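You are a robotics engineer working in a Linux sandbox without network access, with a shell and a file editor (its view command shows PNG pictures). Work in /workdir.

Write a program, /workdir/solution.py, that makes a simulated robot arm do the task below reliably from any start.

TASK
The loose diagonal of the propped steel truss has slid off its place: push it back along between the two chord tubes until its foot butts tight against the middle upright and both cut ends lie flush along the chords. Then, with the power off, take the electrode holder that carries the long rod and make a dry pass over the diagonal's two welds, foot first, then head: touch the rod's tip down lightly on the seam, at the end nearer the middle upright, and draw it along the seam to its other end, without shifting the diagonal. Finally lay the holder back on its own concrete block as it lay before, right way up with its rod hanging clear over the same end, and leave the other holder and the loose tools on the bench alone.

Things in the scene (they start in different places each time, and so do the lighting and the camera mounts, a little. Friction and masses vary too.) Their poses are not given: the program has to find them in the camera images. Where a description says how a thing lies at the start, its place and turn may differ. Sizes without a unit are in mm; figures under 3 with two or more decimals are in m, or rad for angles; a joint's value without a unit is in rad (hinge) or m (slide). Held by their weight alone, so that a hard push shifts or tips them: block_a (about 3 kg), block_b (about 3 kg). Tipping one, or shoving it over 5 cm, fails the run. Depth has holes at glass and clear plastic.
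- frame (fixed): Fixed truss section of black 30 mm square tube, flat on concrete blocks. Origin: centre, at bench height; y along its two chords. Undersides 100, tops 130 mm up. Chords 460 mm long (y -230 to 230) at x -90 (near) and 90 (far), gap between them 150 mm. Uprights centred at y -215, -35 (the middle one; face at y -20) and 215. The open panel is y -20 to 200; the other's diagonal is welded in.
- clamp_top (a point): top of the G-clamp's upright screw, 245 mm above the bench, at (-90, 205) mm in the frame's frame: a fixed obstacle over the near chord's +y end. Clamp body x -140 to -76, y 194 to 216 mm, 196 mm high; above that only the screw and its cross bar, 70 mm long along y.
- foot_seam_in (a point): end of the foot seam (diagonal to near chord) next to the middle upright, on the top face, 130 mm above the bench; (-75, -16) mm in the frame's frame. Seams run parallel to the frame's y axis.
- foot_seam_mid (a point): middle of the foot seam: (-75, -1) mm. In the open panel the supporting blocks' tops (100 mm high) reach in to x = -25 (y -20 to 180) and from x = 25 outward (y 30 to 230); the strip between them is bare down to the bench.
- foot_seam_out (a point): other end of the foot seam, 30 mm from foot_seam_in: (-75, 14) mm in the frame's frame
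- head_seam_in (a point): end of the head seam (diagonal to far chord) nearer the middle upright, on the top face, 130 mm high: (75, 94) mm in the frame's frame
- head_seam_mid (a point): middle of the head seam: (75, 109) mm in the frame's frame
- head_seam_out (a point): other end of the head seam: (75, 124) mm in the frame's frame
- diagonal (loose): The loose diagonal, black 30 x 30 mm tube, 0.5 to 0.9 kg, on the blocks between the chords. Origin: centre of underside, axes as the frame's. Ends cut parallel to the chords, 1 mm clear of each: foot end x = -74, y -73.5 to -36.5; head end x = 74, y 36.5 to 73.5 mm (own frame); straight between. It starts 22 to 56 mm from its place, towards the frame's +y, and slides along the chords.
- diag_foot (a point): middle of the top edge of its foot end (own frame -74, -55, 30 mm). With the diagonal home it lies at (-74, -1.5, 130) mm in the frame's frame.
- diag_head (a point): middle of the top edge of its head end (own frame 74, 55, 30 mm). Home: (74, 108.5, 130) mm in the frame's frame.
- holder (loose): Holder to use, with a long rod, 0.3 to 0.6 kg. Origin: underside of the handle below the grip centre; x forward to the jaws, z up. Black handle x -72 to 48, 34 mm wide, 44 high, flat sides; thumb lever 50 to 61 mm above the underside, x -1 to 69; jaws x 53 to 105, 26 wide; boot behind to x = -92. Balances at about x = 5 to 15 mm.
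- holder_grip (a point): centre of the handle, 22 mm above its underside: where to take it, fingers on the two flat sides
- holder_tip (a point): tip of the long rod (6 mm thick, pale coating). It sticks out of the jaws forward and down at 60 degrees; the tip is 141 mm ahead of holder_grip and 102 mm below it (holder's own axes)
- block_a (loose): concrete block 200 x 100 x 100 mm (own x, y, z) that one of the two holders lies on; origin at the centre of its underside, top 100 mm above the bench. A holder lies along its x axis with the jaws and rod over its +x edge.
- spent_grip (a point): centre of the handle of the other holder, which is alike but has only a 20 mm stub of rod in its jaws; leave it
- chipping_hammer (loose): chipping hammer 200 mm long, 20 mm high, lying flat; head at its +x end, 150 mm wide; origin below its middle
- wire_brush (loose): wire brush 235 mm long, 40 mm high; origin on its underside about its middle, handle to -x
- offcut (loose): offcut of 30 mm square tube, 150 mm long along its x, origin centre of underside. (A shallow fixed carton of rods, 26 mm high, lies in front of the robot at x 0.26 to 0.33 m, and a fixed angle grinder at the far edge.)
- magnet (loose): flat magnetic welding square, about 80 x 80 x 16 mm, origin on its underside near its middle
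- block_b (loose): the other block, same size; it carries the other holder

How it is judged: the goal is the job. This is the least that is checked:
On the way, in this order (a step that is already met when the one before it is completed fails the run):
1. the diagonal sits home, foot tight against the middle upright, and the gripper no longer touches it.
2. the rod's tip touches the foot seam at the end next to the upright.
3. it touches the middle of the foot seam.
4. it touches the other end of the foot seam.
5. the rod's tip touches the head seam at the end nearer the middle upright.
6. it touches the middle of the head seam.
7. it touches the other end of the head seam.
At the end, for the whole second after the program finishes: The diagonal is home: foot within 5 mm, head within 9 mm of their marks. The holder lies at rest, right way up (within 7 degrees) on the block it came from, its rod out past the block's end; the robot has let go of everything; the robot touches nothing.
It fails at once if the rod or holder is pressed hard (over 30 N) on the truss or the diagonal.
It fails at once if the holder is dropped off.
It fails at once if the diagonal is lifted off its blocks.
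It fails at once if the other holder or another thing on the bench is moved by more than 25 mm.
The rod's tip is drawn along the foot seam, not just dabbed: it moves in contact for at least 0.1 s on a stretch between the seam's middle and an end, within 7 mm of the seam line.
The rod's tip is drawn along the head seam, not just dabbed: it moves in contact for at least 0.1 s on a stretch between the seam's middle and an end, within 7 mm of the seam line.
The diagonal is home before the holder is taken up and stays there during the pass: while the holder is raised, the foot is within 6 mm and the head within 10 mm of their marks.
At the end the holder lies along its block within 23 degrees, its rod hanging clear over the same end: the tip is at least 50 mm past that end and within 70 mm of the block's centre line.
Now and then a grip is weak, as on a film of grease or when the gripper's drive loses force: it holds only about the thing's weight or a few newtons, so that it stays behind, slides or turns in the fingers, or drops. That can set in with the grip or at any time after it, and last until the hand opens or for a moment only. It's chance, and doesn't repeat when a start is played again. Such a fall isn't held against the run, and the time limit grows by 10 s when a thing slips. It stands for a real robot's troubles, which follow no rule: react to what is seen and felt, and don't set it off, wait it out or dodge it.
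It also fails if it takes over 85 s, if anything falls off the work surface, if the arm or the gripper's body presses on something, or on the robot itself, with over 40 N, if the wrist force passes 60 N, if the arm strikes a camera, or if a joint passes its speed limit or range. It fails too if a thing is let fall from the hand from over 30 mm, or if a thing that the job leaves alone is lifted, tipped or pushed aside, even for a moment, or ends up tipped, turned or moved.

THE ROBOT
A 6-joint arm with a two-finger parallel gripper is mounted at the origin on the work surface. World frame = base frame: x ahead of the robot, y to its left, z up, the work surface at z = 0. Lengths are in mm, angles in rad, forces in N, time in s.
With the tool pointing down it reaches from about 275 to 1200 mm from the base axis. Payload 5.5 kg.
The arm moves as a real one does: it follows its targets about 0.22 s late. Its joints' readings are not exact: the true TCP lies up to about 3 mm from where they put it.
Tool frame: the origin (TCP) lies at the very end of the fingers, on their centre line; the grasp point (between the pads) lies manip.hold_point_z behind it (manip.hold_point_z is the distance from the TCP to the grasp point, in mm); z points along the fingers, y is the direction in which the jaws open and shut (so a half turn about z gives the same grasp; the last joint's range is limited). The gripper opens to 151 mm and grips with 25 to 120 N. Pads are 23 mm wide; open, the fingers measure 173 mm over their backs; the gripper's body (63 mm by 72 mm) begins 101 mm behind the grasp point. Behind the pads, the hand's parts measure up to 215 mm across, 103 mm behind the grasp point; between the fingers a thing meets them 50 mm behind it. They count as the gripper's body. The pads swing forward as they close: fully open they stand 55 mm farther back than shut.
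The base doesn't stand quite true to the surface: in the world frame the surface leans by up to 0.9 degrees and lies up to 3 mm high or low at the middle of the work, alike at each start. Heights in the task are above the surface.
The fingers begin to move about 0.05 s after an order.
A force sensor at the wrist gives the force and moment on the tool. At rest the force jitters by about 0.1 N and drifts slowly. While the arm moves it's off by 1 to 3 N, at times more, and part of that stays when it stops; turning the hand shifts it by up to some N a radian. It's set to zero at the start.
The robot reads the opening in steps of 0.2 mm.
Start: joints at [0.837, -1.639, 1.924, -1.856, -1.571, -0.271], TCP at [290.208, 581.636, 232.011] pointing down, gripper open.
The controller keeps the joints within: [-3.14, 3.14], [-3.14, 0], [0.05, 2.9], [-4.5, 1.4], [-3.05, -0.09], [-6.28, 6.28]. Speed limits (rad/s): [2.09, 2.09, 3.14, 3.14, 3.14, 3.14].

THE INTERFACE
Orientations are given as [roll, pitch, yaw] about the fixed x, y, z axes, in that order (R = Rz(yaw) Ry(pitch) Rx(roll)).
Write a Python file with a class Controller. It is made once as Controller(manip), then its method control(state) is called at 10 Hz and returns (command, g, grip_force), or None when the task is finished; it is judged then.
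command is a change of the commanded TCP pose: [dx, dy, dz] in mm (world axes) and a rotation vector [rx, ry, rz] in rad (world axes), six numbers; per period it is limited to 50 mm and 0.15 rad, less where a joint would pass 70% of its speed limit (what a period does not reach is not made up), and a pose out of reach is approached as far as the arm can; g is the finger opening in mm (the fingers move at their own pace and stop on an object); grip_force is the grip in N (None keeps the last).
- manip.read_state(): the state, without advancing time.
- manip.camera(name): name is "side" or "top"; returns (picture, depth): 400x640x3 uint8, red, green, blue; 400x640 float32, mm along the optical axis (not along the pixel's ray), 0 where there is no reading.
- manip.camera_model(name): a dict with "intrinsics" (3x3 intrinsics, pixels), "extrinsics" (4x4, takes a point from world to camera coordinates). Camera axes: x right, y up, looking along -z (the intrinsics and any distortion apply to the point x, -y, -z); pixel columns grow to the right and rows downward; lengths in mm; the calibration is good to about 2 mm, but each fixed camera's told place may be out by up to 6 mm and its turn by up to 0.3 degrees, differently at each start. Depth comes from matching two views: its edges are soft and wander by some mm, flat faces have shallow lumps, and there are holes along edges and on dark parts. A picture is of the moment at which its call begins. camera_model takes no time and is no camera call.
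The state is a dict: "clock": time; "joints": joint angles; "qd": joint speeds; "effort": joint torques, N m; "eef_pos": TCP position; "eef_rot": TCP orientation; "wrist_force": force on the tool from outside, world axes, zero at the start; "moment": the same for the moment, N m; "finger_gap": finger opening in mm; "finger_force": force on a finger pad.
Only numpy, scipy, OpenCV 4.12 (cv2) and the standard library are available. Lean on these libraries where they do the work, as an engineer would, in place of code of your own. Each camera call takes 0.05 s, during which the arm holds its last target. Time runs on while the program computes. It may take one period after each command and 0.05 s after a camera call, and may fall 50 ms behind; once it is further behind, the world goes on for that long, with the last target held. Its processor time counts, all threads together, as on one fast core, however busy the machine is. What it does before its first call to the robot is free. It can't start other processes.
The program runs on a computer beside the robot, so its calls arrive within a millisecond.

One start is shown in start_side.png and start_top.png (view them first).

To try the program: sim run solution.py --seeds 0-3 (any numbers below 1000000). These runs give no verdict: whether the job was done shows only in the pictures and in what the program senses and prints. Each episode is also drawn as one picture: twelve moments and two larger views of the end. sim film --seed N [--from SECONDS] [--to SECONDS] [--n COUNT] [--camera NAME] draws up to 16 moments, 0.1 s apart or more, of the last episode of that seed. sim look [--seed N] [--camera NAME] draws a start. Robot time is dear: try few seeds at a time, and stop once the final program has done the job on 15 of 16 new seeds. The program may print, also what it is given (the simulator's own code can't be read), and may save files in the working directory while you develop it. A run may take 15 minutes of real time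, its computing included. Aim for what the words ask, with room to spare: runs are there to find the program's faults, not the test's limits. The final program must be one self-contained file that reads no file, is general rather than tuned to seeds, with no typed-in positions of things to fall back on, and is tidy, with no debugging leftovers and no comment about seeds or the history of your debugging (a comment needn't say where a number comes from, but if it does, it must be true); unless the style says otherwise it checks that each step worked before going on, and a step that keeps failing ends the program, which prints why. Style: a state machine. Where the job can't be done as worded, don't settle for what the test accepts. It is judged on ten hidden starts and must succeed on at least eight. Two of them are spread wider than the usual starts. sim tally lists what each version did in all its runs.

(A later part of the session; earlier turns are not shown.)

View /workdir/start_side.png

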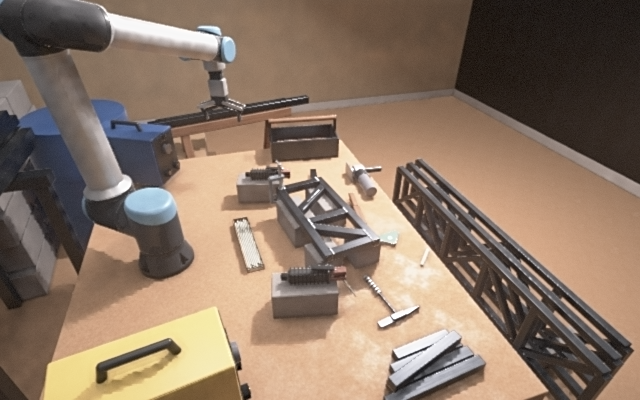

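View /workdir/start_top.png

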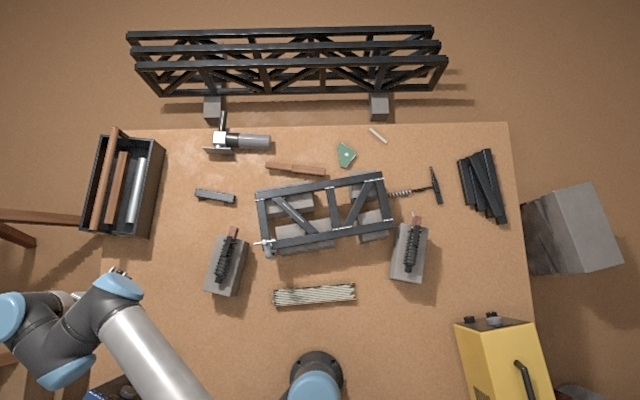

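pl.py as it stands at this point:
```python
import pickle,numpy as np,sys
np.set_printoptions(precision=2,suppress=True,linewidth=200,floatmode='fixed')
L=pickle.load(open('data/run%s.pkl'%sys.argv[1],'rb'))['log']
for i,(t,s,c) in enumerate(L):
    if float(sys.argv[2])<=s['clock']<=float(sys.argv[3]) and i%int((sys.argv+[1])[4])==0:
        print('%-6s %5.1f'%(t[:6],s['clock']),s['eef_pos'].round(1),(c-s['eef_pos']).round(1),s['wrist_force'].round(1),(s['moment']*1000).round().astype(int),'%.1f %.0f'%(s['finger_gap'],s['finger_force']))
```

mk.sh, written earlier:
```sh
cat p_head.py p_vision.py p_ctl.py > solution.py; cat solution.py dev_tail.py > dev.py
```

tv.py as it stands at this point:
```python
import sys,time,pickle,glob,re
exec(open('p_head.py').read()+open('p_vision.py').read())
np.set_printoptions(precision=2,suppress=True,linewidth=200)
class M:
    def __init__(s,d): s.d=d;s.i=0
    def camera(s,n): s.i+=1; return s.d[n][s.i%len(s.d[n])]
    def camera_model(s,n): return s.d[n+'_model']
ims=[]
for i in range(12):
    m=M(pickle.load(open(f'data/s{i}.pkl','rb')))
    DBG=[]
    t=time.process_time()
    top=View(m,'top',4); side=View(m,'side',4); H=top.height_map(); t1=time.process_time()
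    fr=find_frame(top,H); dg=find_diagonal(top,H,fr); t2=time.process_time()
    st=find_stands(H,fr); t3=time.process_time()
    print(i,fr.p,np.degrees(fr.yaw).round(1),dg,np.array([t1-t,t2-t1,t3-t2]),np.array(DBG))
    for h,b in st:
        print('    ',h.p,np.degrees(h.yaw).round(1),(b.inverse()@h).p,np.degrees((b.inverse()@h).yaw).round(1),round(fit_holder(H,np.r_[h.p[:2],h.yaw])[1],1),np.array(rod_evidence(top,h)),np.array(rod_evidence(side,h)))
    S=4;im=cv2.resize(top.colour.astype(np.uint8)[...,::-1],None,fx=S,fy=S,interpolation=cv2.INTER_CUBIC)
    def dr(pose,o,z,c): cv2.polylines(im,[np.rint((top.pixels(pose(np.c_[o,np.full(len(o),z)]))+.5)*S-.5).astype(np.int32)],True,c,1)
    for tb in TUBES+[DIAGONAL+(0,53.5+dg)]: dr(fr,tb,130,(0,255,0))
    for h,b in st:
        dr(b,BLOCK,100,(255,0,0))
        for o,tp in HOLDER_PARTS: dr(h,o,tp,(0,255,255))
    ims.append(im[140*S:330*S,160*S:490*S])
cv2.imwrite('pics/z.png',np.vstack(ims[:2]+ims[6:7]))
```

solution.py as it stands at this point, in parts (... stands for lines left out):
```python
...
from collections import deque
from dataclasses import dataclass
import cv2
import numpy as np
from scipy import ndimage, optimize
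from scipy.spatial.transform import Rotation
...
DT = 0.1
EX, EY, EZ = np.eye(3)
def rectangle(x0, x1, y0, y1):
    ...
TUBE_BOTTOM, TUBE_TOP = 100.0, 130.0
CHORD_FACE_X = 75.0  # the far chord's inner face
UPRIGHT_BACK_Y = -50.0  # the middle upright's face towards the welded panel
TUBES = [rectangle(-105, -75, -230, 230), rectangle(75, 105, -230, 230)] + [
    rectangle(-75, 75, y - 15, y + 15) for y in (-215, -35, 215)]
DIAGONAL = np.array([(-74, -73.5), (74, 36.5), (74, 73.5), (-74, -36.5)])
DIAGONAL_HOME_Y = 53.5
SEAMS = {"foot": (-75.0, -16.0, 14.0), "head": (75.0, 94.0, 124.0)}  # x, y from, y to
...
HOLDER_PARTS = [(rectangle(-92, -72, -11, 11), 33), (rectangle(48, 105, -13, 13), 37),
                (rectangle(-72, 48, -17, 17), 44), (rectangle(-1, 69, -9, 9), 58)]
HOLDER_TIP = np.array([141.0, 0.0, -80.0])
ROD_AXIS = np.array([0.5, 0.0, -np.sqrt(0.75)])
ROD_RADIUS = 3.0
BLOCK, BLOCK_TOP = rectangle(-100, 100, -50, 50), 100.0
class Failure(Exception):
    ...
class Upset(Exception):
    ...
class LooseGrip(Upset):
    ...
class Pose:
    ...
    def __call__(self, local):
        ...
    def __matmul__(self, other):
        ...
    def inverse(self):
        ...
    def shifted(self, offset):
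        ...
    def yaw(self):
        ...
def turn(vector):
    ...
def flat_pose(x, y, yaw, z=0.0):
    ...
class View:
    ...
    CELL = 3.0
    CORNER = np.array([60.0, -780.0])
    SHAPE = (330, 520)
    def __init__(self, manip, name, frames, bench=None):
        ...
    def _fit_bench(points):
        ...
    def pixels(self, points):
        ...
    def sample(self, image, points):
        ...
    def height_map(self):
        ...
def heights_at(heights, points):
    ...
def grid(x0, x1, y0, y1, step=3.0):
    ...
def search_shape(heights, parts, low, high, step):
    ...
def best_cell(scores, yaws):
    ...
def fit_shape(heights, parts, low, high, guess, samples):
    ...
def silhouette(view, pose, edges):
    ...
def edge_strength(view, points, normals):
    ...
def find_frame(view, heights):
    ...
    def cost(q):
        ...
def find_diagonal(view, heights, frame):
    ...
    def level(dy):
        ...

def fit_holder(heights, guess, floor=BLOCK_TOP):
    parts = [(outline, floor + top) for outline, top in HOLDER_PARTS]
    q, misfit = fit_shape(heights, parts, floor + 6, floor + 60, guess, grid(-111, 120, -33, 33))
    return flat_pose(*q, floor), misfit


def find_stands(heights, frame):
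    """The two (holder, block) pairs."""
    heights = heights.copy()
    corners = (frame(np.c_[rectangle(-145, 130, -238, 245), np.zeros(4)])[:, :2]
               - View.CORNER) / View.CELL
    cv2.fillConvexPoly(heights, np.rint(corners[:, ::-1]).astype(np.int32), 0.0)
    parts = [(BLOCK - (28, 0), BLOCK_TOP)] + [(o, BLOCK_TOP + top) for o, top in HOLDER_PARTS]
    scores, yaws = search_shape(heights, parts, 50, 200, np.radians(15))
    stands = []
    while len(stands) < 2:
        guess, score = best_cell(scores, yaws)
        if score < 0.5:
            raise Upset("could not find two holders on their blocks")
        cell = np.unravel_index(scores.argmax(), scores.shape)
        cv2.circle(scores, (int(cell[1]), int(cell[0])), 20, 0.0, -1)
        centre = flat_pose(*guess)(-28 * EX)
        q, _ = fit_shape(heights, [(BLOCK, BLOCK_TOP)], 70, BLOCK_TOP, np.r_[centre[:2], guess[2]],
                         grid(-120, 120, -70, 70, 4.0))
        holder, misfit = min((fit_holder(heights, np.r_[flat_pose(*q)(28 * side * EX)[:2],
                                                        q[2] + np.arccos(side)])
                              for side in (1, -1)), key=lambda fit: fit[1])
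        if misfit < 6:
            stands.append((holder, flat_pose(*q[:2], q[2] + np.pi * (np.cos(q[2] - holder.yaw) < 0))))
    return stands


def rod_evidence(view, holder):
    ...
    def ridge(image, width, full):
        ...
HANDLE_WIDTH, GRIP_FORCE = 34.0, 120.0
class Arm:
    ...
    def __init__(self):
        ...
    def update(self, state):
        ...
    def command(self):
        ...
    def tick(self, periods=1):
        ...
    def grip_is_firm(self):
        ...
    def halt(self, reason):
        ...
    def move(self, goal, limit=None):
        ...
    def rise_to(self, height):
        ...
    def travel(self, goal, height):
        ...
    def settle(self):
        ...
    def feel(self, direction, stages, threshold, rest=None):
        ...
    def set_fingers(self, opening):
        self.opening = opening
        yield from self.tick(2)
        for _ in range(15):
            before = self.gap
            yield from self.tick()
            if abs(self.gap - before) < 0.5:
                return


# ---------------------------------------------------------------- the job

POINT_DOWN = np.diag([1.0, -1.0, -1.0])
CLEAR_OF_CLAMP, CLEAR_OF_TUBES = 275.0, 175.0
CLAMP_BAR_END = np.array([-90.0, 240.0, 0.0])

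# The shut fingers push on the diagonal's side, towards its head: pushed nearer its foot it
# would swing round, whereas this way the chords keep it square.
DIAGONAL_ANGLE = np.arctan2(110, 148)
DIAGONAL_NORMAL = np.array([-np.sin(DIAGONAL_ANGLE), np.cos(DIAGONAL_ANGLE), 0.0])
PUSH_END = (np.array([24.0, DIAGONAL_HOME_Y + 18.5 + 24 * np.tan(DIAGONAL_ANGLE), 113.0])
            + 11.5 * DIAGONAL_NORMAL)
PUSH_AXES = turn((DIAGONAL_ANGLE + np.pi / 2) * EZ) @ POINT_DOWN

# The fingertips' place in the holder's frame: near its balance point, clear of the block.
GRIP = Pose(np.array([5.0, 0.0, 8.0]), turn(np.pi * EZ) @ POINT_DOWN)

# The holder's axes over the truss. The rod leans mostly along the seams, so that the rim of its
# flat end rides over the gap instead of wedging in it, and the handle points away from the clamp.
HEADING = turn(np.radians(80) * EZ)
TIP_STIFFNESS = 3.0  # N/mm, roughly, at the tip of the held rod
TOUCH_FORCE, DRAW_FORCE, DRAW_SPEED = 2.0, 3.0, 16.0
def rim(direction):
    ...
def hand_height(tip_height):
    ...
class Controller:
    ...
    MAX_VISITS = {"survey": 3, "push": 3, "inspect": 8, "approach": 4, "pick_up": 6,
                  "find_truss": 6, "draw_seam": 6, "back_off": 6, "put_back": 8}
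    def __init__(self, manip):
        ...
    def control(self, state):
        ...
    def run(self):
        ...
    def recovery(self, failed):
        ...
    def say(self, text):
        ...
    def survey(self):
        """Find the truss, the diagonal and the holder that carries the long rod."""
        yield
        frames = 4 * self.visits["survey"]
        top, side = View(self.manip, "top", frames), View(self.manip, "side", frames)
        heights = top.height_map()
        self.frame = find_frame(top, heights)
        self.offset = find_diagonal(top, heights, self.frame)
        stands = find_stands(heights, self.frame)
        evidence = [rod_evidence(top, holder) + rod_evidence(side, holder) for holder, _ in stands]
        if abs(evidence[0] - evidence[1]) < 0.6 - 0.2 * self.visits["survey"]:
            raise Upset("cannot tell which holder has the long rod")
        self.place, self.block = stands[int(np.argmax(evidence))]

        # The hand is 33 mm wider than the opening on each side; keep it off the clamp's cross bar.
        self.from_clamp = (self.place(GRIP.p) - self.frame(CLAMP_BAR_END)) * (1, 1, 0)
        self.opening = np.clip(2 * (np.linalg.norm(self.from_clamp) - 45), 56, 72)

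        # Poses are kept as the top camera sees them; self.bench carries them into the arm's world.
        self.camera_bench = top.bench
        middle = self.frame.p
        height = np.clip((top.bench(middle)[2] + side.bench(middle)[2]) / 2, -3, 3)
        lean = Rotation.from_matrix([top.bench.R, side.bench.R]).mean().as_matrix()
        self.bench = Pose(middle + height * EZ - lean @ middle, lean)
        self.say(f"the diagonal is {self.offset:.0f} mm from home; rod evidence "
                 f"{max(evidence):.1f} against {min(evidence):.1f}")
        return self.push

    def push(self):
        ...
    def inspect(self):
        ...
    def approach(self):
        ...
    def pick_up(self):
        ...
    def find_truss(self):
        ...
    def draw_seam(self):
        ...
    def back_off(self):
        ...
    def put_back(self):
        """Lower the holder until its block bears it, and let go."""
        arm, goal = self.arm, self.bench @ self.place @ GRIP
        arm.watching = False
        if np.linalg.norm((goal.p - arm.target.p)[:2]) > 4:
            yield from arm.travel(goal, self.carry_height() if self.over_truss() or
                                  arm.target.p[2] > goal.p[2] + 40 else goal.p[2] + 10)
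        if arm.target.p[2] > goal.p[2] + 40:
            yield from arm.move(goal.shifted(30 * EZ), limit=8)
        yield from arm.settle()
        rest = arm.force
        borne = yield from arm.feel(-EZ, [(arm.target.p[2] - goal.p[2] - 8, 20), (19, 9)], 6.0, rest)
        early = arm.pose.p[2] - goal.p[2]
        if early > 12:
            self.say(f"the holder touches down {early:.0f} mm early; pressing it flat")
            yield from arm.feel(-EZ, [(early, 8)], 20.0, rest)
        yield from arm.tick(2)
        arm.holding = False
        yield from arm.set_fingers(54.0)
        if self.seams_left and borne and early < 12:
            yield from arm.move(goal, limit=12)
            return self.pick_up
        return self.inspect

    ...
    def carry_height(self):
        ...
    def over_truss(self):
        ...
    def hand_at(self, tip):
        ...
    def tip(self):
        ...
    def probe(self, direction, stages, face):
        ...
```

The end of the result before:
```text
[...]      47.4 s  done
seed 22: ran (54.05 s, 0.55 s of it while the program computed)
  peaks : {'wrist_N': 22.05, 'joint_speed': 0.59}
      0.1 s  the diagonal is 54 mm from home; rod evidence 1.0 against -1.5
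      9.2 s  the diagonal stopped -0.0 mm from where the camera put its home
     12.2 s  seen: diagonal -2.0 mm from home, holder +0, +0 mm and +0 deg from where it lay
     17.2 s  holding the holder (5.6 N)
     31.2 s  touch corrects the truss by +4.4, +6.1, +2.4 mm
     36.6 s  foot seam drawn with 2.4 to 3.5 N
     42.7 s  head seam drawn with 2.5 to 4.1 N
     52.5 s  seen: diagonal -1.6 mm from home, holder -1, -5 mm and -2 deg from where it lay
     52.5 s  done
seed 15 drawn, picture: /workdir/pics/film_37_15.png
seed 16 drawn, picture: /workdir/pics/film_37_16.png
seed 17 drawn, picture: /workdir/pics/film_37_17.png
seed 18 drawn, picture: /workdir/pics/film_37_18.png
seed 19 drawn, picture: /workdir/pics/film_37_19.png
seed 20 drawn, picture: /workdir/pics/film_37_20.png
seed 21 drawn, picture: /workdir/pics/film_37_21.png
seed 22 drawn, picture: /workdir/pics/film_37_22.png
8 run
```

```bash
cd /workdir; cat > pk.py <<'E'
import pickle,numpy as np,sys
for sd in sys.argv[1:]:
    L=pickle.load(open('data/run%s.pkl'%sd,'rb'))['log'];d={}
    for t,s,c in L:
        f=np.linalg.norm(s['wrist_force'])
        if f>d.get(t,(0,))[0]: d[t]=(f,s['clock'])
    print(sd,' '.join('%s %.0f@%.0f'%(k,*v) for k,v in d.items() if k), 'rmin %.0f'%min(np.hypot(*s['eef_pos'][:2]) for t,s,c in L), 'q6',np.round([f(s['joints'][5] for t,s,c in L) for f in(min,max)],1))
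E
python3 pk.py 15 16 17 18 19 20 21 22; sim film --seed 22 --from 33.5 --to 42.6 --n 4 --camera side;  sim film --seed 22 --from 33.5 --to 42.6 --n 4 --camera top
```

View /workdir/pics/film_37_21.png

```text
15 push 24@8 inspect 3@10 approach 2@12 pick_up 13@15 find_truss 7@16 draw_seam 6@35 put_back 18@47 rmin 400 q6 [-4.9 -0.3]
16 push 20@7 inspect 3@9 approach 2@11 pick_up 17@14 find_truss 7@20 draw_seam 6@29 put_back 24@47 rmin 461 q6 [-5.  -0.3]
17 push 24@9 inspect 2@50 approach 2@13 pick_up 17@16 find_truss 6@27 draw_seam 4@31 put_back 25@49 rmin 505 q6 [-5.1 -0.3]
18 push 26@9 inspect 3@50 approach 3@13 pick_up 14@16 find_truss 7@19 draw_seam 5@29 put_back 20@48 rmin 425 q6 [-5.2 -0.3]
19 push 24@9 inspect 3@49 approach 2@13 pick_up 13@16 find_truss 6@19 draw_seam 5@36 put_back 18@48 rmin 444 q6 [-5.  -0.3]
20 push 24@8 inspect 3@11 approach 3@12 pick_up 12@15 find_truss 7@27 draw_seam 6@28 put_back 17@45 rmin 469 q6 [-5.5 -0.3]
21 push 20@10 inspect 2@11 approach 2@14 pick_up 14@17 find_truss 14@18 draw_seam 6@35 put_back 34@45 rmin 524 q6 [-5.1 -0.3]
22 push 23@9 inspect 3@51 approach 2@13 pick_up 18@16 find_truss 7@21 draw_seam 6@32 put_back 14@50 rmin 502 q6 [-5.4 -0.3]
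picture: /workdir/pics/part_2_22.png
picture: /workdir/pics/part_3_22.png
```

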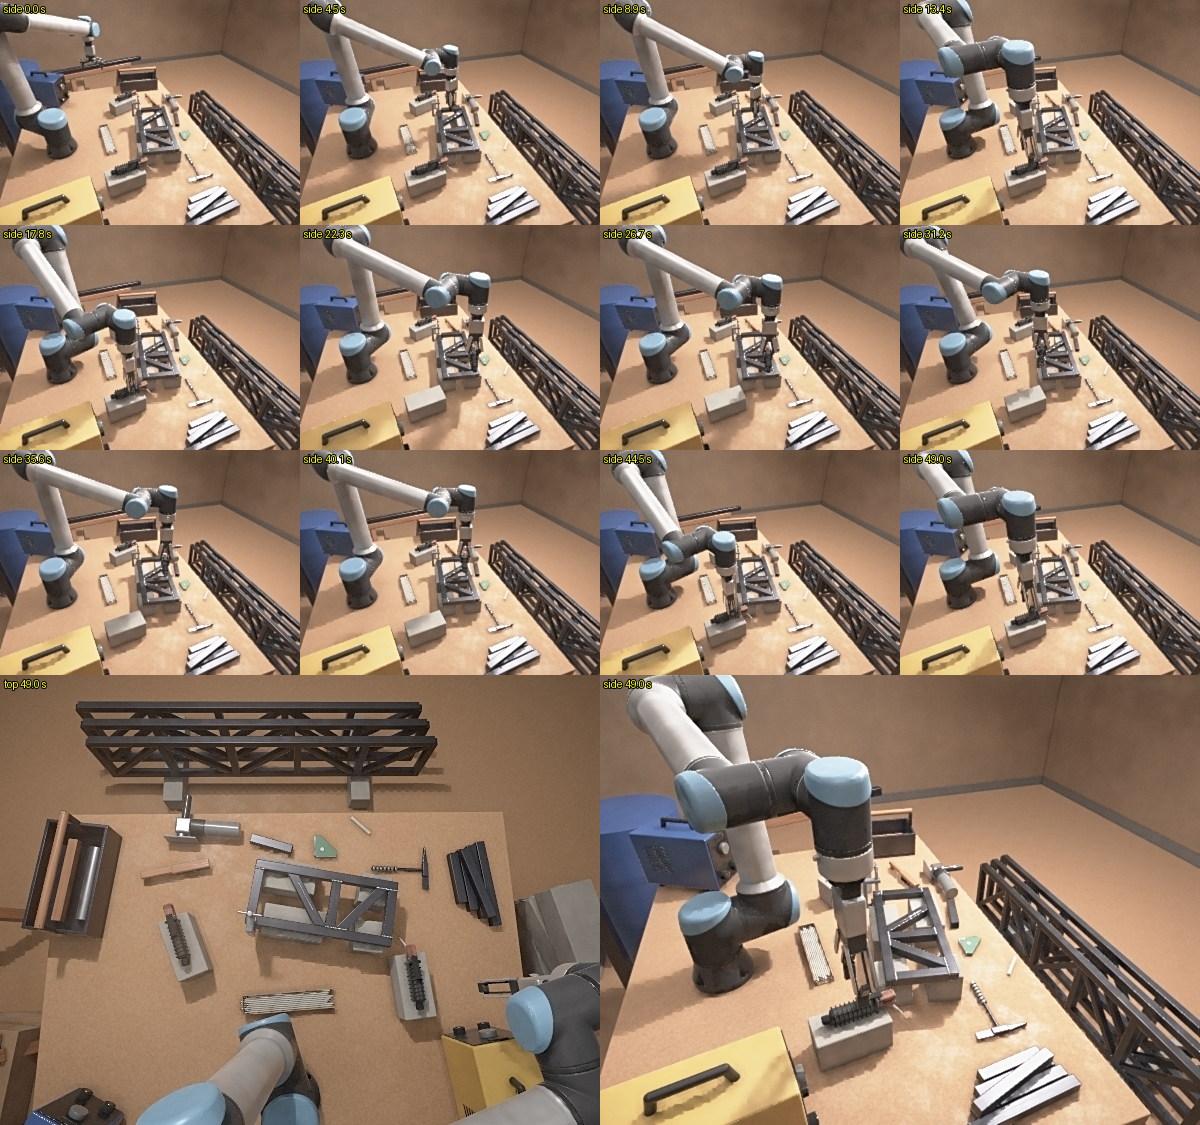

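```bash
cd /workdir; python3 pl.py 21 17.3 21.5; echo; python3 pl.py 21 43 45.5
```

View /workdir/pics/part_2_22.png

```text
pick_u  17.3 [ 371.30 -388.40  107.70] [-0.30  0.70  1.60] [-1.80  2.20 12.90] [978 625 -63] 30.7 122
pick_u  17.4 [ 371.30 -388.40  107.70] [-0.30  0.70  6.60] [-0.20 -0.40  6.90] [-103   35  -37] 30.7 122
pick_u  17.5 [ 371.00 -387.70  108.00] [-0.00  0.00  8.80] [-0.20 -0.10 -5.80] [ 44 -25  -5] 30.7 122
pick_u  17.6 [ 370.80 -387.20  110.00] [ 0.20 -0.50  6.90] [-0.10  0.10 -5.40] [ 40 -61   2] 30.7 122
pick_u  17.7 [ 370.80 -387.30  112.90] [ 0.20 -0.40  4.00] [ 0.20 -0.20 -5.10] [ 30 -66  -7] 30.7 122
pick_u  17.8 [ 370.80 -387.30  114.80] [ 0.20 -0.40  2.00] [-0.40 -0.10 -5.20] [ 37 -57  -5] 30.7 122
pick_u  17.9 [ 370.80 -387.30  115.70] [ 0.20 -0.40  1.20] [-0.20 -0.10 -5.40] [ 15 -60 -12] 30.7 122
find_t  18.0 [ 370.80 -387.30  116.10] [ 0.20 -0.40  3.70] [-0.00 -0.10 -5.30] [ 45 -46   1] 30.7 122
find_t  18.1 [ 370.90 -387.30  116.40] [ 0.10 -0.30 12.00] [  3.60  -1.80 -13.10] [-473 -601   15] 29.2 130
find_t  18.2 [ 370.80 -387.20  117.60] [ 0.20 -0.50 24.40] [-0.10  0.10 -6.10] [ 38 -70  -3] 29.2 130
find_t  18.3 [ 370.70 -387.10  121.80] [ 0.30 -0.60 37.70] [-0.50 -0.10 -6.70] [ 39 -58  -6] 29.2 130
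find_t  18.4 [ 370.70 -387.10  130.20] [ 0.30 -0.60 49.40] [-0.20  0.40 -6.90] [ 43 -50  -6] 29.2 130
find_t  18.5 [ 370.80 -387.30  142.70] [ 0.20 -0.40 57.60] [ 0.70 -0.10 -6.00] [ 23 -51  -2] 29.2 130
find_t  18.6 [ 370.90 -387.50  158.80] [ 0.10 -0.20 61.40] [-1.20  0.80 -5.20] [ 17 -68  -8] 29.2 130
find_t  18.7 [ 371.00 -387.80  177.30] [-0.00  0.10 60.50] [ 0.10  0.40 -5.50] [ 36 -50  -6] 29.2 130
find_t  18.8 [ 371.10 -387.90  196.70] [-0.10  0.20 54.60] [ 0.40 -1.00 -5.60] [ 37 -78  -5] 29.2 130
find_t  18.9 [ 371.20 -388.00  215.60] [-0.20  0.30 44.40] [ 0.20 -0.30 -5.90] [ 29 -53 -10] 29.2 130
find_t  19.0 [ 371.10 -388.00  232.30] [-0.10  0.30 30.70] [ 0.60 -0.20 -3.80] [  9 -61  -1] 29.2 130
find_t  19.1 [ 371.10 -387.90  245.50] [ 3.20  1.00 17.50] [-0.50 -0.00 -4.20] [ 25 -53 -12] 29.2 130
find_t  19.2 [ 371.20 -387.70  254.30] [12.80  3.20  8.70] [ 0.10  0.20 -4.20] [26 15  0] 29.2 130
find_t  19.3 [ 372.50 -387.30  258.90] [27.10  6.40  4.10] [-1.20 -0.40 -4.40] [  0 144  -9] 29.2 130
find_t  19.4 [ 377.30 -386.00  261.00] [43.10 10.20  2.00] [-0.70 -0.90 -5.40] [-31 219  -7] 29.2 130
find_t  19.5 [ 386.70 -383.80  261.90] [58.40 13.90  1.10] [-1.50  0.40 -5.50] [-16 233 -13] 29.2 130
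find_t  19.6 [ 401.30 -380.40  262.30] [71.50 17.30  0.70] [-1.10 -0.40 -4.20] [-22 211  -3] 29.2 130
find_t  19.7 [ 420.70 -376.10  262.60] [81.30 19.90  0.40] [ 0.30 -0.70 -5.10] [  2 161  -4] 29.2 130
find_t  19.8 [ 444.00 -370.70  262.80] [87.20 21.60  0.20] [ 0.10 -0.40 -5.20] [ -2 100 -16] 29.2 130
find_t  19.9 [ 470.10 -364.70  262.90] [88.70 22.20  0.10] [ 0.40 -0.40 -5.40] [34 32  7] 29.2 130
find_t  20.0 [ 497.80 -358.20  263.00] [85.80 21.70 -0.00] [ 1.00 -0.50 -5.00] [ 44 -40  -4] 29.2 130
find_t  20.1 [ 525.70 -351.50  263.10] [78.60 20.00 -0.10] [ 0.20  0.10 -6.10] [  69 -110    5] 29.2 130
find_t  20.2 [ 552.50 -345.00  263.10] [67.50 17.30 -0.10] [ 0.50 -0.20 -5.10] [  87 -194   12] 29.2 130
find_t  20.3 [ 576.70 -339.00  262.90] [53.00 13.60  0.10] [ 1.00  0.60 -4.90] [ 102 -235   10] 29.2 130
find_t  20.4 [ 597.10 -333.80  262.80] [35.80  9.20  0.20] [ 1.40 -0.30 -5.60] [ 136 -308   31] 29.2 130
find_t  20.5 [ 612.80 -329.70  262.60] [20.20  5.10 -2.50] [ 1.60 -0.40 -5.00] [ 141 -361    6] 29.2 130
find_t  20.6 [ 623.00 -327.00  262.50] [10.00  2.40 -9.40] [ 1.60 -0.70 -5.00] [ 145 -305   14] 29.2 130
find_t  20.7 [ 628.40 -325.60  261.20] [  4.50   1.00 -15.10] [ 0.80 -0.40 -4.80] [  86 -196   -4] 29.2 130
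find_t  20.8 [ 630.90 -324.90  257.70] [  2.00   0.30 -14.50] [ 0.50  0.30 -4.90] [  98 -103   -9] 29.2 130
find_t  20.9 [ 631.90 -324.60  252.40] [ 1.00 -0.00 -9.30] [ 0.60 -0.60 -5.60] [ 72 -46  -3] 29.2 130
find_t  21.0 [ 632.30 -324.40  247.60] [ 0.70 -0.20 -4.50] [ 0.10  0.20 -5.60] [ 83 -23   5] 29.2 130
find_t  21.1 [ 632.40 -324.30  244.80] [ 0.50 -0.30 -1.60] [ 0.20  0.10 -5.40] [ 82 -42 -11] 29.2 130
find_t  21.2 [ 632.50 -324.30  243.50] [ 0.40 -0.30 -0.30] [ 0.20 -0.00 -5.30] [ 86 -13  -8] 29.2 130
find_t  21.3 [ 632.60 -324.30  243.00] [ 0.40 -0.30 -2.80] [ 0.10 -0.30 -5.30] [ 79 -27   2] 29.2 130
find_t  21.4 [ 632.60 -324.40  242.60] [ 0.30 -0.30 -5.50] [-0.20 -0.10 -4.90] [ 77 -32  -3] 29.2 130

put_ba  43.0 [ 370.10 -388.20  201.20] [ -0.10   0.10 -52.30] [ 0.40  0.30 -5.50] [ 34 -57  -5] 29.2 130
put_ba  43.1 [ 370.00 -388.10  183.10] [ -0.10   0.10 -43.20] [ 0.50  0.00 -5.20] [ 21 -78  -1] 29.2 130
put_ba  43.2 [ 369.90 -388.00  166.70] [  0.00  -0.00 -29.80] [-0.70  0.40 -5.80] [ 41 -49  -8] 29.2 130
put_ba  43.3 [ 369.80 -387.70  153.40] [  0.10  -0.30 -16.60] [ 0.10 -0.00 -5.60] [ 32 -72 -26] 29.2 130
put_ba  43.4 [ 369.70 -387.60  144.70] [ 0.20 -0.40 -7.90] [ 0.10 -0.00 -6.30] [ 19 -92  -2] 29.2 130
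put_ba  43.5 [ 369.70 -387.50  139.90] [ 0.20 -0.50 -3.10] [-0.20 -0.10 -5.80] [ 24 -61  12] 29.2 130
put_ba  43.6 [ 369.70 -387.50  137.90] [ 0.20 -0.50 -1.00] [-0.30  0.10 -5.50] [ 26 -74   7] 29.2 130
put_ba  43.7 [ 369.70 -387.50  137.00] [ 0.20 -0.50 -0.10] [-0.30  0.10 -5.50] [ 38 -69   6] 29.2 130
put_ba  43.8 [ 369.70 -387.60  136.60] [ 0.20 -0.40 -1.80] [-0.10  0.00 -5.40] [ 24 -59   2] 29.2 130
put_ba  43.9 [ 369.70 -387.60  136.40] [ 0.20 -0.40 -3.60] [-0.20  0.00 -5.20] [ 31 -48 -11] 29.2 130
put_ba  44.0 [ 369.70 -387.60  135.60] [ 0.20 -0.40 -4.80] [-0.10 -0.00 -5.10] [ 24 -55  -2] 29.2 130
put_ba  44.1 [ 369.70 -387.60  134.20] [ 0.20 -0.40 -5.40] [-0.40 -0.10 -5.40] [ 20 -57  -3] 29.2 130
put_ba  44.2 [ 369.70 -387.60  132.50] [ 0.20 -0.40 -5.60] [-0.40 -0.30 -5.00] [ 26 -61  -8] 29.2 130
put_ba  44.3 [ 369.70 -387.60  130.60] [ 0.20 -0.40 -5.70] [-0.30 -0.20 -5.30] [ 32 -84  -5] 29.2 130
put_ba  44.4 [ 369.70 -387.60  128.60] [ 0.20 -0.40 -5.80] [-0.10  0.10 -5.30] [ 38 -69  -8] 29.2 130
put_ba  44.5 [ 369.70 -387.60  126.60] [ 0.20 -0.40 -5.80] [-0.10 -0.20 -5.50] [ 28 -73 -15] 29.2 130
put_ba  44.6 [ 369.70 -387.60  124.60] [ 0.20 -0.40 -5.80] [-0.20  0.10 -5.50] [ 38 -74  -9] 29.2 130
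put_ba  44.7 [ 369.70 -387.60  122.70] [ 0.20 -0.40 -5.80] [-0.10  0.10 -5.20] [ 30 -61 -11] 29.2 130
put_ba  44.8 [ 369.70 -387.60  120.70] [ 0.20 -0.40 -5.80] [-0.60 -0.20 -5.30] [ 39 -75  -2] 29.2 130
put_ba  44.9 [ 369.70 -387.60  118.70] [ 0.20 -0.40 -4.70] [-0.40 -0.20 -5.40] [ 30 -62  -7] 29.2 130
put_ba  45.0 [ 369.70 -387.60  116.70] [ 0.20 -0.40 -3.70] [ 0.20  0.10 -3.50] [ 130 -103  -13] 29.2 130
put_ba  45.1 [ 370.00 -388.00  115.80] [0.00 0.00 0.00] [-3.70  8.30 21.00] [3628 1822 -185] 29.2 134
put_ba  45.2 [ 370.20 -388.60  115.70] [-0.20  0.60  0.10] [-5.90 11.10 31.40] [4957 2767 -229] 29.2 135
put_ba  45.3 [ 370.20 -388.60  115.80] [-0.30  0.70 -0.00] [-2.10  4.70 15.80] [2217 1307 -177] 29.2 133
put_ba  45.4 [ 370.00 -388.20  115.50] [-0.10  0.20  0.30] [-0.20  0.30 -0.60] [126  21 -11] 35.7 0
```

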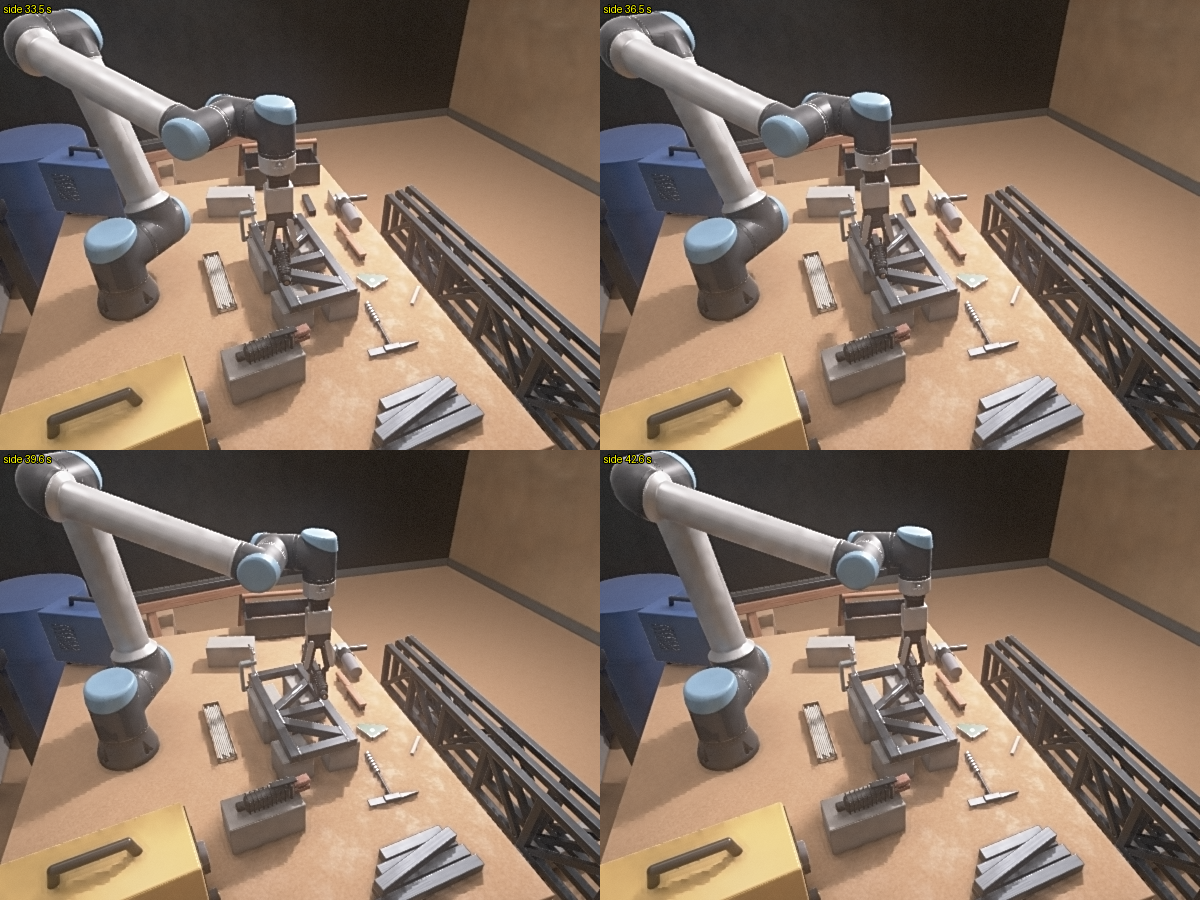

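```bash
cd /workdir; python3 - <<'E'
def rep(s,a,b):
    assert a in s,a
    return s.replace(a,b)
s=open('p_ctl.py').read()
s=rep(s,"turn(np.pi * EZ) @ POINT_DOWN)","POINT_DOWN)")
s=rep(s,"DIAGONAL_ANGLE + np.pi / 2","DIAGONAL_ANGLE - np.pi / 2")
s=rep(s,'''        stands = find_stands(heights, self.frame)
        evidence = [rod_evidence(top, holder) + rod_evidence(side, holder) for holder, _ in stands]''','''        holders = find_holders(heights, self.frame)
        evidence = [rod_evidence(top, holder) + rod_evidence(side, holder) for holder in holders]''')
s=rep(s,"self.place, self.block = stands[","self.place = holders[")
s=rep(s,'''        borne = yield from arm.feel(-EZ, [(arm.target.p[2] - goal.p[2] - 8, 20), (19, 9)], 6.0, rest)
''','''        drop = arm.target.p[2] - goal.p[2]
        slow = min(drop, 16 if abs(arm.gap - arm.firm_gap) > 0.8 else 7)  # a slipped holder hangs lower
        borne = yield from arm.feel(-EZ, [(drop - slow, 20), (slow + 11, 9)], 6.0, rest)
''')
open('p_ctl.py','w').write(s)
s=open('p_vision.py').read()
s=rep(s,'''def find_stands(heights, frame):
    """The two (holder, block) pairs."""''','''def find_holders(heights, frame):
    """The poses of the two holders: first a block with a holder on it, then which way that points."""''')
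s=rep(s,"stands.append((holder, flat_pose(*q[:2], q[2] + np.pi * (np.cos(q[2] - holder.yaw) < 0))))","stands.append(holder)").replace("stands","holders")
open('p_vision.py','w').write(s)
E
sh mk.sh
cat > exp_tail.py <<'E'
_B=Controller
class Controller(_B):
    def put_back(self):
        if not self.seams_left:
            arm=self.arm; T=self.truss
            def chk(name,start,d,expect,thr=2.0):
                yield from arm.move(self.hand_at([*start,148])); yield from arm.move(self.hand_at([*start,121]))
                f=yield from arm.feel(T.R@d,[(22,6)],thr)
                print('CHECK',name,'error %.1f'%((self.tip()+rim(d)-d*(f or 0)/4)@d-expect),f)
                yield from arm.move(self.hand_at([*start,121])); yield from arm.move(self.hand_at([*start,148]))
            yield from chk('far chord x @y170',(63,170),EX,75)
            yield from chk('end upright y',(40,186),EY,200)
            yield from chk('near chord x @y60',(-60,60),-EX,75-.9)
            n=DIAGONAL_NORMAL
            yield from chk('diagonal head gap',(55,62),n,np.array([-74,-20,0])@n,0.8)
        return (yield from _B.put_back(self))
E
cat solution.py exp_tail.py > exp.py; sim run exp.py --seeds 23-24
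python3 - <<'E'
import pickle,glob,numpy as np
for sd in range(1,23):
    L=pickle.load(open('/workdir/data/run%d.pkl'%sd,'rb'))['log']
    ev=[(b[0],round(b[1]['clock'],1),round(b[1]['finger_gap']-a[1]['finger_gap'],1),round(b[1]['finger_force'])) for a,b in zip(L,L[1:]) if a[1]['finger_force']>100 and b[1]['finger_force']>20 and abs(a[1]['finger_gap']-b[1]['finger_gap'])>.5 and b[0]!='put_back' or (a[1]['finger_force']>100 and 30<b[1]['finger_force']<90)]
    if ev: print(sd,ev)
E
```

```text
seed 23: ran (71.38 s, 0.38 s of it while the program computed)
  peaks (forces smoothed over 0.04 s; joint_speed as a share of its limit): {'wrist_N': 19.96, 'joint_speed': 0.61}
  printed:
      0.1 s  the diagonal is 47 mm from home; rod evidence 1.0 against -1.6
      9.5 s  the diagonal stopped +3.9 mm from where the camera put its home
     12.5 s  seen: diagonal -3.6 mm from home, holder -1, -0 mm and -0 deg from where it lay
     17.5 s  holding the holder (5.6 N)
     30.9 s  touch corrects the truss by +1.3, +0.8, +1.3 mm
     36.3 s  foot seam drawn with 2.7 to 3.5 N
     42.3 s  head seam drawn with 2.5 to 3.7 N
    CHECK far chord x @y170 error 2.0 2.7023172309596464
    CHECK end upright y error 1.1 2.083794463996223
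    CHECK near chord x @y60 error -1.1 3.20074298046332
    CHECK diagonal head gap error -1.7 1.0158305594623571
     69.9 s  seen: diagonal -3.4 mm from home, holder +0, -3 mm and -1 deg from where it lay
     69.9 s  done
seed 24: ran (69.91 s, 0.41 s of it while the program computed)
  peaks (forces smoothed over 0.04 s; joint_speed as a share of its limit): {'wrist_N': 25.13, 'joint_speed': 0.45}
  printed:
      0.1 s  the diagonal is 41 mm from home; rod evidence 2.5 against -0.8
     10.9 s  the diagonal stopped -12.3 mm from where the camera put its home
     14.1 s  seen: diagonal -2.6 mm from home, holder -1, +0 mm and -0 deg from where it lay
     19.1 s  holding the holder (3.8 N)
     30.8 s  touch corrects the truss by +1.6, -1.6, -1.3 mm
     36.1 s  foot seam drawn with 2.1 to 3.4 N
     42.1 s  head seam drawn with 1.3 to 3.8 N
    CHECK far chord x @y170 error 0.1 3.5492960859809473
    CHECK end upright y error 1.1 2.107081804520386
    CHECK near chord x @y60 error -0.2 3.6428492092471143
    CHECK diagonal head gap error -1.2 1.0301322842396017
     68.4 s  seen: diagonal -2.4 mm from home, holder +1, -3 mm and +2 deg from where it lay
     68.4 s  done
seed 23 drawn, picture: /workdir/pics/film_39_23.png
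seed 24 drawn, picture: /workdir/pics/film_39_24.png
2 run
5 [('put_back', 56.0, 2.1, 47), ('find_truss', 69.5, -0.8, 127)]
7 [('find_truss', 17.3, -1.0, 130), ('pick_up', 57.3, 1.5, 62)]
9 [('put_back', 42.0, 1.5, 63)]
21 [('find_truss', 18.1, -1.5, 130)]
```

```bash
cd /workdir; cat > inj_tail.py <<'E'

_D=Controller
class Controller(_D):
    t0=None
    def control(s,st):
        if s.t0 is None and s.visits['find_truss']: s.t0=st['clock']
        r=_D.control(s,st)
        if r and s.t0 and DELAY<=st['clock']-s.t0<DELAY+.25:
            print('INJECT',st['eef_pos']); return r[0],40.,r[2]
        return r
E
for p in "25 0.25" "26 0.7" "27 2.3" "28 7.5"; do set -- $p; (cat dev.py; echo "DELAY=$2"; cat inj_tail.py) > inj$1.py; sim run inj$1.py --seeds $1 > o$1.txt; cat o$1.txt; done
```

```text
seed 25: ran (57.78 s, 0.48 s of it while the program computed)
  peaks (forces smoothed over 0.04 s; joint_speed as a share of its limit): {'wrist_N': 20.87, 'joint_speed': 0.52}
  printed:
    /workdir/data/r225288005_12369.pkl
      0.1 s  the diagonal is 26 mm from home; rod evidence 2.6 against -0.9
      9.5 s  the diagonal stopped -4.5 mm from where the camera put its home
     12.5 s  seen: diagonal -4.6 mm from home, holder -0, -0 mm and +0 deg from where it lay
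     17.5 s  holding the holder (5.2 N)
    INJECT [ 459.61029234 -399.45947638  130.49596737]
     18.0 s  find_truss: the grip on the handle has given way
    INJECT [ 459.71700779 -399.61331298  143.0597238 ]
     18.4 s  put_back: the holder has left the hand
     19.9 s  seen: diagonal -4.1 mm from home, holder +3, -3 mm and +2 deg from where it lay
     24.9 s  holding the holder (5.1 N)
     36.4 s  touch corrects the truss by +4.2, +0.7, -0.6 mm
     41.8 s  foot seam drawn with 1.9 to 3.9 N
     47.8 s  head seam drawn with 0.9 to 3.9 N
     56.2 s  seen: diagonal -4.8 mm from home, holder -0, -4 mm and -1 deg from where it lay
     56.2 s  done
seed 25 drawn, picture: /workdir/pics/film_40_25.png
1 run
seed 26: ran (64.41 s, 0.51 s of it while the program computed)
  peaks (forces smoothed over 0.04 s; joint_speed as a share of its limit): {'wrist_N': 25.41, 'joint_speed': 0.59}
  printed:
    /workdir/data/r225442372_13709.pkl
      0.1 s  the diagonal is 42 mm from home; rod evidence 1.4 against -0.2
      9.9 s  the diagonal stopped -5.1 mm from where the camera put its home
     12.7 s  seen: diagonal -0.5 mm from home, holder -0, -0 mm and -0 deg from where it lay
     17.7 s  pick_up: the grip on the handle has given way
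     20.8 s  holding the holder (3.2 N)
    INJECT [405.49077917 356.50394639 233.73292026]
     21.8 s  find_truss: the grip on the handle has given way
    INJECT [405.60233006 356.5446988  260.55174866]
     22.2 s  put_back: the holder has left the hand
     23.1 s  seen: diagonal -0.5 mm from home, holder +6, +1 mm and -7 deg from where it lay
     28.1 s  holding the holder (3.2 N)
     41.6 s  touch corrects the truss by +4.7, +0.7, +1.0 mm
     47.0 s  foot seam drawn with 2.7 to 3.5 N
     53.1 s  head seam drawn with 2.8 to 4.0 N
     62.8 s  seen: diagonal -0.8 mm from home, holder -2, -4 mm and -2 deg from where it lay
     62.8 s  done
seed 26 drawn, picture: /workdir/pics/film_41_26.png
1 run
seed 27: ran (23.07 s, 0.47 s of it while the program computed)
  peaks (forces smoothed over 0.04 s; joint_speed as a share of its limit): {'wrist_N': 19.54, 'joint_speed': 0.59}
  printed:
    /workdir/data/r225630211_16174.pkl
      0.1 s  the diagonal is 46 mm from home; rod evidence 1.4 against -1.5
      9.2 s  the diagonal stopped +4.9 mm from where the camera put its home
     11.8 s  seen: diagonal -2.8 mm from home, holder -5, -0 mm and -0 deg from where it lay
     16.8 s  holding the holder (3.8 N)
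    INJECT [420.70877917 126.36151521 362.67952637]
     19.3 s  find_truss: the grip on the handle has given way
    INJECT [436.13920251  88.12820638 362.77992061]
    INJECT [451.49747615  49.43768578 363.13818535]
     19.8 s  put_back: the holder has left the hand
     21.5 s  giving up: the holder no longer lies upright on its block
seed 27 drawn, picture: /workdir/pics/film_42_27.png
1 run
seed 28: ran (30.71 s, 0.51 s of it while the program computed)
  peaks (forces smoothed over 0.04 s; joint_speed as a share of its limit): {'wrist_N': 21.65, 'joint_speed': 0.51}
  printed:
    /workdir/data/r225698397_17371.pkl
      0.1 s  the diagonal is 32 mm from home; rod evidence 0.5 against -1.1
     10.4 s  the diagonal stopped -7.7 mm from where the camera put its home
     13.1 s  seen: diagonal -3.2 mm from home, holder -1, -1 mm and -1 deg from where it lay
     18.1 s  holding the holder (4.9 N)
    INJECT [ 586.11143435 -182.73590905  220.20265382]
     25.8 s  find_truss: the grip on the handle has given way
    INJECT [ 585.34813519 -182.60094905  215.71308554]
    INJECT [ 585.22304223 -182.67108417  212.06140697]
     26.2 s  back_off: the holder has left the hand
     29.1 s  giving up: the holder no longer lies upright on its block
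seed 28 drawn, picture: /workdir/pics/film_43_28.png
1 run
```

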